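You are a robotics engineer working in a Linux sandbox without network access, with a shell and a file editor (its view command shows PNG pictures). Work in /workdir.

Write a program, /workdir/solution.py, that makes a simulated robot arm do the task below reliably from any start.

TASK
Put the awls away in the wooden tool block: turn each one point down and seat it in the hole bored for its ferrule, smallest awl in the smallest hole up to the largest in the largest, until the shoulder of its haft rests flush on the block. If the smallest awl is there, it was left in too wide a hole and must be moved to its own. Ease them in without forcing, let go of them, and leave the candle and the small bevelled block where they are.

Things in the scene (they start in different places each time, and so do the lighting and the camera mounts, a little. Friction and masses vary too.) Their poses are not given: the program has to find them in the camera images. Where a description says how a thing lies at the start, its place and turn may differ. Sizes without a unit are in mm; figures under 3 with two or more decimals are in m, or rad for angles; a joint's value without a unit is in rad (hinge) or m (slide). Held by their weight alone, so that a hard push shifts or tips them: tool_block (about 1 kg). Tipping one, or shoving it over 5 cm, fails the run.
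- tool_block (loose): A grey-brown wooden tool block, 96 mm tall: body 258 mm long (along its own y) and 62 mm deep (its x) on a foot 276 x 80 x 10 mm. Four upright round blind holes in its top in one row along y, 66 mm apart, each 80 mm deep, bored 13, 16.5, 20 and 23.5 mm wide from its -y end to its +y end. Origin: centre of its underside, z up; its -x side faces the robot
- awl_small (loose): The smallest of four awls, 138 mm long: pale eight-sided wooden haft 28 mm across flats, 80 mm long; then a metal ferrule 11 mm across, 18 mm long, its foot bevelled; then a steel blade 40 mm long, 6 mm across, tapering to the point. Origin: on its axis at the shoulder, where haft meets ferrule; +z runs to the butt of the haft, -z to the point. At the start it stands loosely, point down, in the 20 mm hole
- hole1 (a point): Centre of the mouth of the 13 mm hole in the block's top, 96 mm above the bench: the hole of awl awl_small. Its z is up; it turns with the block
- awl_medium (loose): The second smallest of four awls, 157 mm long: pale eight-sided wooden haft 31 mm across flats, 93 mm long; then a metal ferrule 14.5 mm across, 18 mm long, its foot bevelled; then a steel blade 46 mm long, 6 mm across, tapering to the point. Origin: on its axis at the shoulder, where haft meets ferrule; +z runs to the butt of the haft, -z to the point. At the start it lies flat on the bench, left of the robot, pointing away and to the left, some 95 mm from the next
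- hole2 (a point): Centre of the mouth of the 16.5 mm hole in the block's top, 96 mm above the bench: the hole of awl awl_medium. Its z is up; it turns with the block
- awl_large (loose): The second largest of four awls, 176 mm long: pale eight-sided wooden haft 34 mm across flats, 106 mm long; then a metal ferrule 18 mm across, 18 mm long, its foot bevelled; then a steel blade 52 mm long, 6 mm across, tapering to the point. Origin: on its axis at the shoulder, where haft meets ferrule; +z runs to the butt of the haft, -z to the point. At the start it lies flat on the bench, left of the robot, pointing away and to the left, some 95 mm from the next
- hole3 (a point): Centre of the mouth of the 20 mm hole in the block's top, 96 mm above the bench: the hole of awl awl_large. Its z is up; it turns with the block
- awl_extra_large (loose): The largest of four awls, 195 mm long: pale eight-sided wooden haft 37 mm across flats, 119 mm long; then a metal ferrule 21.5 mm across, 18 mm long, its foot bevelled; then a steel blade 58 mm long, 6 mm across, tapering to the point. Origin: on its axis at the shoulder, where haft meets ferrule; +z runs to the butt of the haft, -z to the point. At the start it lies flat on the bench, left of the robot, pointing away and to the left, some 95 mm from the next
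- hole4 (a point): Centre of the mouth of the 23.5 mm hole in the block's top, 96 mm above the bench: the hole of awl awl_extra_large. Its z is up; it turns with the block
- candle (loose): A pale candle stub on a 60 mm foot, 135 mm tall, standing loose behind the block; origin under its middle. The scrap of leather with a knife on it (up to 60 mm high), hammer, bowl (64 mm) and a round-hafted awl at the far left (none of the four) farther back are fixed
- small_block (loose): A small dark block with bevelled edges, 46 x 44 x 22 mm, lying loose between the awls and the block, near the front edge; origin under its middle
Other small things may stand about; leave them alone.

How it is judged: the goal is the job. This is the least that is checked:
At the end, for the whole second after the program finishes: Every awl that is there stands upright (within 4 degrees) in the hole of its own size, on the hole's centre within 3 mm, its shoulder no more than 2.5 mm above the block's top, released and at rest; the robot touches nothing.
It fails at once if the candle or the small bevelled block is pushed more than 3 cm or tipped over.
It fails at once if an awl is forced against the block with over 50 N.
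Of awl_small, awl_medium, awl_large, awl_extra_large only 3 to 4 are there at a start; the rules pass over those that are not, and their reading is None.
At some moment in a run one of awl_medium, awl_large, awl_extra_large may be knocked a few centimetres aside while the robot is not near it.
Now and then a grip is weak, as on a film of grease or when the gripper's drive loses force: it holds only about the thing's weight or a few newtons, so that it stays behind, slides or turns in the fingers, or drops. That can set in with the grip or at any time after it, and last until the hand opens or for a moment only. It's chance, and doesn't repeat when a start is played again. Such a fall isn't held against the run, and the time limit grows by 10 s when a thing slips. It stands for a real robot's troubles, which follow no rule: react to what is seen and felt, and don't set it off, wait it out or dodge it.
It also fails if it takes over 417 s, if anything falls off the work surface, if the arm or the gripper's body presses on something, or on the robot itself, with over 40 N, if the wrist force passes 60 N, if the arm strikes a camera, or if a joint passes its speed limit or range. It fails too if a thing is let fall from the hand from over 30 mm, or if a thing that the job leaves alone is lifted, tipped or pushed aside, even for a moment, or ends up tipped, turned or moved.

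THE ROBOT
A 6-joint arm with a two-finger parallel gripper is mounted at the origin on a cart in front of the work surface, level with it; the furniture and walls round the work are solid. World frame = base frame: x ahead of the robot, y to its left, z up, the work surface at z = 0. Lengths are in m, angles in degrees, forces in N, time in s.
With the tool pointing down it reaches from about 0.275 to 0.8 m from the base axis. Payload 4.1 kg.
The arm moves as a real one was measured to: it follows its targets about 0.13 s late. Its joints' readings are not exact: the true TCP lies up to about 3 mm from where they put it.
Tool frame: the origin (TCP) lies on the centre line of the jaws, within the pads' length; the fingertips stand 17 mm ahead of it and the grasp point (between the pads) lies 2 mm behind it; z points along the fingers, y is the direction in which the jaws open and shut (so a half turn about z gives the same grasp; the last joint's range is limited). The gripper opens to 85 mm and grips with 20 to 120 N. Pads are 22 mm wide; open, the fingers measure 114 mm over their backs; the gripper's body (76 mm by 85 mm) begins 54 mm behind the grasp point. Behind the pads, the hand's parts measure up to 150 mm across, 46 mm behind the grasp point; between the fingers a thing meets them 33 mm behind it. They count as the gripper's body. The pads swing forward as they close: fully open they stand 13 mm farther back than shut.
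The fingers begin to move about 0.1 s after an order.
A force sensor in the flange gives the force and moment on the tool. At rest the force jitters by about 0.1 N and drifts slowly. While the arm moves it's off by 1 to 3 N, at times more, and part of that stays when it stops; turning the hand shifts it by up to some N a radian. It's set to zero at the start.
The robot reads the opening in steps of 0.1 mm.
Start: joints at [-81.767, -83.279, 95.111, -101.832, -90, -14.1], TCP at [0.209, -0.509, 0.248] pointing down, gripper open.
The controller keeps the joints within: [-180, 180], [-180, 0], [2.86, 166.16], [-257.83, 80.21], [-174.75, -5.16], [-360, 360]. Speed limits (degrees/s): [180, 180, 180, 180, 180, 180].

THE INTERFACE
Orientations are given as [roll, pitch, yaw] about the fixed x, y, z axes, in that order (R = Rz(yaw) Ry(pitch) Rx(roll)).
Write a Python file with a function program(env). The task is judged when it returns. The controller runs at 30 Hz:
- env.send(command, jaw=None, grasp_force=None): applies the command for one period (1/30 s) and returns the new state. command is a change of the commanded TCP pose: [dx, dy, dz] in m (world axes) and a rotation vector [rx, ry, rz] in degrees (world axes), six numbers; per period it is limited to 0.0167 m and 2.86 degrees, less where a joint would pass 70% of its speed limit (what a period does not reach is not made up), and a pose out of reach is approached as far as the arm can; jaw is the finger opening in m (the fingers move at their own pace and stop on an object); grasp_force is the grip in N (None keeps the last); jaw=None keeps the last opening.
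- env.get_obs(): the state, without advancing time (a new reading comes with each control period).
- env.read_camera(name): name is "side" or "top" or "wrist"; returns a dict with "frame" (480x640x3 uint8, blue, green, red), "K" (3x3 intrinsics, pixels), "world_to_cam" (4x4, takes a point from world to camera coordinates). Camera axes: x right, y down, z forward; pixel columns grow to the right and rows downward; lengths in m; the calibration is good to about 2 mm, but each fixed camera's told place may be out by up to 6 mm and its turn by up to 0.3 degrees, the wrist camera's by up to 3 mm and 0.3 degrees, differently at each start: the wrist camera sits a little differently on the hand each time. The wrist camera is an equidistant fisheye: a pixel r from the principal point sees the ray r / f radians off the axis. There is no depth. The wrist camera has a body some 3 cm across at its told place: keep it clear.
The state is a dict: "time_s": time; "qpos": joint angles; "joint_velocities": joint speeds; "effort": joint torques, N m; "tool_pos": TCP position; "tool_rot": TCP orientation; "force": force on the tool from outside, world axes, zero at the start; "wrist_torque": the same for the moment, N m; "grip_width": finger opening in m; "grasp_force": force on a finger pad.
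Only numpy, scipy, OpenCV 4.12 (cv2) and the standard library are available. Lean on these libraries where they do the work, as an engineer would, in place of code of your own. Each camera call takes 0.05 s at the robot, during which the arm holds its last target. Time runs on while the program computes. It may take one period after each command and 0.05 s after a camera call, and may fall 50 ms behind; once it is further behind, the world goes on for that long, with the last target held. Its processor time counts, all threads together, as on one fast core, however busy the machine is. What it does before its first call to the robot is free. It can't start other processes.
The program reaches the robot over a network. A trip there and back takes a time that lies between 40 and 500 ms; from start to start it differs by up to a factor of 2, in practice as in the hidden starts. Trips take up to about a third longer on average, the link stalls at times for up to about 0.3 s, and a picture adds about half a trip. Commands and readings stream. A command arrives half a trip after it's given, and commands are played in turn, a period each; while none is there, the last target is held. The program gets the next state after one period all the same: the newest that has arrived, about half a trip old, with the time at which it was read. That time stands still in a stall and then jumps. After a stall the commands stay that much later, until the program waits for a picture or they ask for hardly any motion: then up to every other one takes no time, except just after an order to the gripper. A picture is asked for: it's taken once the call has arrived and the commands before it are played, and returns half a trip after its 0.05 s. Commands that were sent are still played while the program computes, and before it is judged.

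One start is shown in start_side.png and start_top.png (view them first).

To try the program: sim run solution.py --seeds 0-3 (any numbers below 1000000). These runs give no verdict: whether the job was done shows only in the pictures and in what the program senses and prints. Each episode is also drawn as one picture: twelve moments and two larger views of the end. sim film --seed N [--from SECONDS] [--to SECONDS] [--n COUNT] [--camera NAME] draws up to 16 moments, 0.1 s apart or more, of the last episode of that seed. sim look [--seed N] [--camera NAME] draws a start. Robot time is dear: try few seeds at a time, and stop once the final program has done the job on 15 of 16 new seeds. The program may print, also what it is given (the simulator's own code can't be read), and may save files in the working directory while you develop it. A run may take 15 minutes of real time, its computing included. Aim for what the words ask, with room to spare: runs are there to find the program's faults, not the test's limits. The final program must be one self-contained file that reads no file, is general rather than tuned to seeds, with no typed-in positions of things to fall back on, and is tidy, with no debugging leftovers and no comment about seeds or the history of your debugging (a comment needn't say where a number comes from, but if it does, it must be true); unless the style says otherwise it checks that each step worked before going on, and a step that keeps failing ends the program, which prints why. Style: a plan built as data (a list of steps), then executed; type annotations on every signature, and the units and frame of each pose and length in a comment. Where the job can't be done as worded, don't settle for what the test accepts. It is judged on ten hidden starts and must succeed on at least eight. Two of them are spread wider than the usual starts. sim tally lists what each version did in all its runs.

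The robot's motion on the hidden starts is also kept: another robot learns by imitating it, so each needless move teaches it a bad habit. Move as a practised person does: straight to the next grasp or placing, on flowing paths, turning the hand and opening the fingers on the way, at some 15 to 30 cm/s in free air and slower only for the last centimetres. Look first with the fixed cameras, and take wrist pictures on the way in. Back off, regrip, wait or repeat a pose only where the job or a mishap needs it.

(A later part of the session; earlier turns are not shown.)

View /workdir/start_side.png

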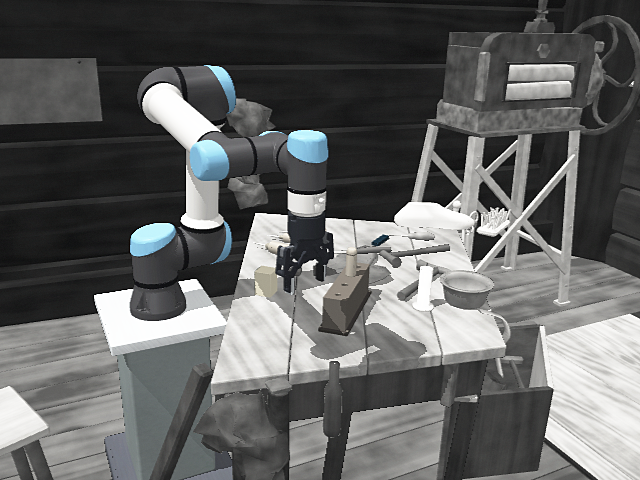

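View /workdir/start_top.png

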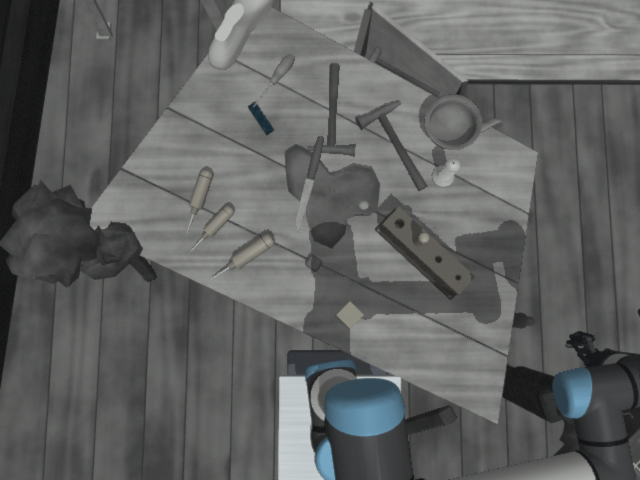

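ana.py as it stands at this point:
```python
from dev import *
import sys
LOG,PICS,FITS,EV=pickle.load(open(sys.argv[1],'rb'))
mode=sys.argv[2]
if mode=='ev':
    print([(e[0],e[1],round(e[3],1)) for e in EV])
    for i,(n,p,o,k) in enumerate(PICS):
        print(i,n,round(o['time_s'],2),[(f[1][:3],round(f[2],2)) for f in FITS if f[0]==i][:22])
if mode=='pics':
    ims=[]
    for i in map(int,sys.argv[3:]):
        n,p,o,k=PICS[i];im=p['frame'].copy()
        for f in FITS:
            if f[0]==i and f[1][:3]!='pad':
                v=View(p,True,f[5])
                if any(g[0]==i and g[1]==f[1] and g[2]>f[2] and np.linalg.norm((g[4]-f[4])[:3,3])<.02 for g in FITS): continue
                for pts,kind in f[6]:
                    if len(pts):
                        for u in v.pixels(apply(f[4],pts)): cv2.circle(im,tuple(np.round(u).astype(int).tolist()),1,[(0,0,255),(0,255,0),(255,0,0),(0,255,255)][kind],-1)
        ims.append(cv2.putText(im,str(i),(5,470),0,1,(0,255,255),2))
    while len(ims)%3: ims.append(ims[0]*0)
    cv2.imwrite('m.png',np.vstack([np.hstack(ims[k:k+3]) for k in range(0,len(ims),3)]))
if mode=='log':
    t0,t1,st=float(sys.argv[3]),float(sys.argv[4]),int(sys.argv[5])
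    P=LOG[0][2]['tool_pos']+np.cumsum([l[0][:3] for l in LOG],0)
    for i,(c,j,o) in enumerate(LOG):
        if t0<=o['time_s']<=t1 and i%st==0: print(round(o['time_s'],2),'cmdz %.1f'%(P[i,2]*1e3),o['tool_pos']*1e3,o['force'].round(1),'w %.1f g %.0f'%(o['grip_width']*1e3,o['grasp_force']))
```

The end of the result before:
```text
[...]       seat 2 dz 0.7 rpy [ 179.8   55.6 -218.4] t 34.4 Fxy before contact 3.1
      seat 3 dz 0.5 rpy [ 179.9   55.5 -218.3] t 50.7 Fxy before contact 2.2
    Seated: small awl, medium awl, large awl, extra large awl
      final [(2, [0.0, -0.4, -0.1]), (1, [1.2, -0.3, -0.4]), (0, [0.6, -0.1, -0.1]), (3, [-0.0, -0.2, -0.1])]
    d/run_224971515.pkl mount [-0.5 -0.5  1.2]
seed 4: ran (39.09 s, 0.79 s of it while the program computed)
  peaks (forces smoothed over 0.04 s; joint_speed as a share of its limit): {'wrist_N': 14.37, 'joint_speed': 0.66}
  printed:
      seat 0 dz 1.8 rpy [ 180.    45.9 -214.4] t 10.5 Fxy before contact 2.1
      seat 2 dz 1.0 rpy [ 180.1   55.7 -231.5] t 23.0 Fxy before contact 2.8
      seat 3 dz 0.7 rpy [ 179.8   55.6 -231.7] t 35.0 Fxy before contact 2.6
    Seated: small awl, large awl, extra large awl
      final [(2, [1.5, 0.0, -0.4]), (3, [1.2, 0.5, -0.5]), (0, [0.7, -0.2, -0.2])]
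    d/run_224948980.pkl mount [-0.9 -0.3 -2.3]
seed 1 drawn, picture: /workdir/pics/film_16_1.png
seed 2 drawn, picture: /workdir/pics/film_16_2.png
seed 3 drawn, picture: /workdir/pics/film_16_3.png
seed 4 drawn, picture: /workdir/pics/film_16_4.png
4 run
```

```bash
cd /workdir; python3 ana.py d/run_224971515.pkl ev;python3 ana.py d/run_224978860.pkl ev; python3 ana.py d/run_224971515.pkl log 34 48 8
```

View /workdir/pics/film_16_3.png

```text
[('approach', 0, 0.6), ('grip', 0, 3.6), ('carry', 0, 5.2), ('seat', 0, 6.8), ('release', 0, 10.2), ('approach', 1, 10.6), ('grip', 1, 14.3), ('carry', 1, 15.8), ('seat', 1, 19.3), ('release', 1, 22.7), ('approach', 2, 23.1), ('grip', 2, 26.3), ('carry', 2, 27.9), ('seat', 2, 31.0), ('release', 2, 34.4), ('approach', 3, 34.9), ('grip', 3, 38.2), ('carry', 3, 43.9), ('seat', 3, 47.2), ('release', 3, 50.7)]
0 wrist 0.27 []
1 top 0.64 []
2 wrist 3.61 [('pad', 0.86), ('blo', 0.95), ('awl', 0.95), ('awl', 0.94), ('awl', 0.92)]
3 wrist 6.76 [('awl', 0.94), ('blo', 0.97)]
4 top 10.63 []
5 wrist 14.31 [('awl', 0.94), ('awl', 0.9)]
6 wrist 19.32 [('awl', 0.9), ('blo', 0.96)]
7 top 23.1 []
8 wrist 26.32 [('awl', 0.71), ('awl', 0.97), ('awl', 0.95), ('awl', 0.97)]
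9 wrist 30.97 [('awl', 0.95), ('blo', 0.9)]
10 top 34.88 []
11 wrist 38.17 [('awl', 0.96)]
12 wrist 47.17 [('awl', 0.98), ('blo', 0.79)]
13 wrist 52.58 [('blo', 0.86), ('awl', 1.0), ('awl', 1.0), ('awl', 0.92), ('awl', 0.79), ('awl', 0.81), ('awl', 0.79), ('awl', 0.98), ('awl', 0.98), ('awl', 0.79), ('awl', 0.78), ('awl', 0.98), ('awl', 0.98)]
14 top 53.13 []
[('approach', 0, 0.8), ('grip', 0, 3.9), ('carry', 0, 5.7), ('seat', 0, 7.4), ('release', 0, 11.3), ('approach', 1, 11.8), ('grip', 1, 15.3), ('carry', 1, 17.0), ('seat', 1, 20.5), ('release', 1, 24.3), ('approach', 2, 24.9), ('grip', 2, 28.2), ('carry', 2, 29.8), ('seat', 2, 33.3), ('release', 2, 37.5), ('approach', 3, 38.2), ('grip', 3, 42.0), ('carry', 3, 43.6), ('seat', 3, 47.1), ('release', 3, 51.1)]
0 wrist 0.34 []
1 top 0.82 []
2 wrist 3.91 [('pad', 0.88), ('blo', 0.82), ('awl', 0.96), ('awl', 0.93), ('awl', 0.95)]
3 wrist 7.4 [('awl', 0.97), ('blo', 0.97)]
4 top 11.8 []
5 wrist 15.32 [('awl', 0.95), ('awl', 0.99), ('awl', 0.99)]
6 wrist 20.5 [('awl', 0.95), ('blo', 0.96)]
7 top 24.85 []
8 wrist 28.18 [('awl', 0.9)]
9 wrist 33.29 [('awl', 0.93), ('blo', 0.94)]
10 top 38.2 []
11 wrist 42.05 [('awl', 0.96)]
12 wrist 47.13 [('awl', 0.88), ('blo', 0.84)]
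13 wrist 53.34 [('blo', 0.85), ('awl', 0.71), ('awl', 0.91), ('awl', 0.91), ('awl', 0.96), ('awl', 0.97), ('awl', 0.94), ('awl', 0.77), ('awl', 0.97), ('awl', 0.98), ('awl', 0.99), ('awl', 0.99), ('awl', 0.94)]
14 top 54.0 []
34.17 cmdz 149.9 [ 517.48 -251.44  151.78] [-1.3 -2.  -1. ] w 33.3 g 30
34.44 cmdz 150.6 [ 517.58 -251.51  150.54] [-2.1 -1.2  3.8] w 33.3 g 31
35.17 cmdz 157.4 [ 517.52 -251.47  150.57] [-0.9 -2.  -0.6] w 48.0 g 0
35.45 cmdz 205.8 [ 515.59 -250.02  153.54] [-1.2 -2.4 -1.5] w 48.0 g 0
35.73 cmdz 225.8 [ 495.8  -234.34  189.51] [ 0.1 -3.4 -1. ] w 48.0 g 0
35.98 cmdz 214.0 [ 483.88 -187.82  224.98] [-1.5 -2.5  2.3] w 48.0 g 0
36.25 cmdz 201.4 [ 495.6  -116.72  217.73] [-1.  -0.7  0.3] w 48.0 g 0
36.52 cmdz 188.9 [508.96 -48.48 205.86] [-1.1 -4.9 -0.2] w 48.0 g 0
36.76 cmdz 176.4 [521.76  16.51 194.62] [-2.2 -2.6 -0.1] w 52.7 g 0
37.04 cmdz 163.9 [536.72  92.77 181.35] [-1.4 -3.3 -0.5] w 53.0 g 0
37.31 cmdz 148.1 [550.83 164.55 168.87] [ 0.1 -0.9  0.4] w 53.0 g 0
37.57 cmdz 105.7 [564.12 234.02 156.11] [-1.7 -2.8 -0. ] w 53.0 g 0
38.27 cmdz 92.9 [550.82 315.85  97.53] [-1.  -3.4 -0.9] w 53.0 g 0
38.53 cmdz 58.5 [550.16 317.19  96.19] [ 0.2 -4.7  0.8] w 53.0 g 0
38.77 cmdz 58.5 [533.06 340.43  66.13] [-4.3 -0.9 -1.7] w 53.0 g 0
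39.05 cmdz 55.1 [529.06 344.69  58.61] [-0.9 -2.1 -0.3] w 53.0 g 0
39.33 cmdz 52.7 [527.94 345.72  56.41] [-0.7 -2.1 -0.4] w 53.0 g 0
39.61 cmdz 50.0 [526.51 347.03  53.64] [-1.3 -2.3  0.5] w 53.0 g 0
39.86 cmdz 47.0 [525.04 348.33  50.85] [-1.6 -2.6 -0.6] w 53.0 g 0
40.13 cmdz 44.4 [523.66 349.6   48.17] [-1.2 -3.  -1.2] w 53.0 g 0
40.38 cmdz 41.6 [522.35 350.77  45.65] [-1.2 -2.9 -1. ] w 53.0 g 0
40.67 cmdz 38.9 [520.8  352.18  42.66] [-1.3 -2.9 -0.7] w 53.0 g 0
40.92 cmdz 36.2 [519.47 353.38  40.1 ] [-0.9 -1.7 -1. ] w 53.0 g 0
41.21 cmdz 33.8 [517.97 354.75  37.21] [-0.7 -2.4 -0.7] w 53.0 g 0
41.46 cmdz 31.0 [516.73 355.86  34.84] [-1.1 -2.8 -0.7] w 53.0 g 0
41.73 cmdz 29.6 [515.39 357.09  32.23] [-1.5 -2.8 -0.8] w 53.0 g 0
42.0 cmdz 28.4 [514.29 358.07  30.14] [-1.7 -2.9 -0.1] w 53.0 g 0
42.27 cmdz 27.3 [513.62 358.67  28.85] [-1.3 -3.1 -0.8] w 53.0 g 0
42.52 cmdz 26.3 [513.11 359.15  27.82] [-0.7 -2.4 -0.8] w 53.0 g 0
42.8 cmdz 25.2 [512.51 359.69  26.68] [-0.8 -2.4 -0.7] w 53.0 g 0
43.08 cmdz 24.1 [511.89 360.25  25.49] [-1.5 -2.1 -1.1] w 53.0 g 0
43.33 cmdz 24.1 [511.31 360.76  24.39] [-1.6 -2.5 -0.1] w 53.0 g 0
43.6 cmdz 24.1 [511.18 360.88  24.14] [-1.5 -2.5 -0.2] w 53.0 g 0
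43.86 cmdz 24.1 [511.26 360.92  24.25] [-1.8 -2.5  0.7] w 36.4 g 32
44.12 cmdz 32.7 [511.26 360.92  24.26] [-1.6 -2.4  0.4] w 36.4 g 32
44.4 cmdz 91.9 [511.01 360.81  26.97] [-1.1 -2.1 -3.3] w 36.4 g 31
44.67 cmdz 147.4 [511.15 360.83  67.58] [-0.9 -2.8 -3.9] w 36.4 g 31
44.92 cmdz 175.4 [511.37 342.75 129.23] [ 0.4 -1.1 -1.2] w 36.4 g 31
45.21 cmdz 198.9 [510.39 274.42 166.41] [-0.2 -2.6 -2.4] w 36.4 g 31
45.47 cmdz 219.9 [509.67 206.4  190.17] [-1.4 -1.6  0.8] w 36.4 g 31
45.74 cmdz 240.2 [508.98 132.82 212.65] [-0.7 -2.9 -0. ] w 36.4 g 31
46.0 cmdz 261.4 [508.36  63.29 232.27] [-1.7 -1.  -0.1] w 36.4 g 31
46.26 cmdz 283.1 [507.74  -6.11 252.38] [-2.1 -0.5 -1.4] w 36.4 g 31
46.51 cmdz 277.4 [507.13 -72.98 272.8 ] [-3.1 -2.2 -2.5] w 36.4 g 31
47.21 cmdz 260.4 [ 536.45 -182.46  260.21] [-1.1 -2.5 -1.9] w 36.4 g 31
47.46 cmdz 238.3 [ 536.68 -182.6   260.15] [-1.9 -2.3 -1.8] w 36.4 g 31
47.73 cmdz 195.0 [ 550.87 -193.64  254.62] [-0.5 -2.2  0.6] w 36.4 g 31
```

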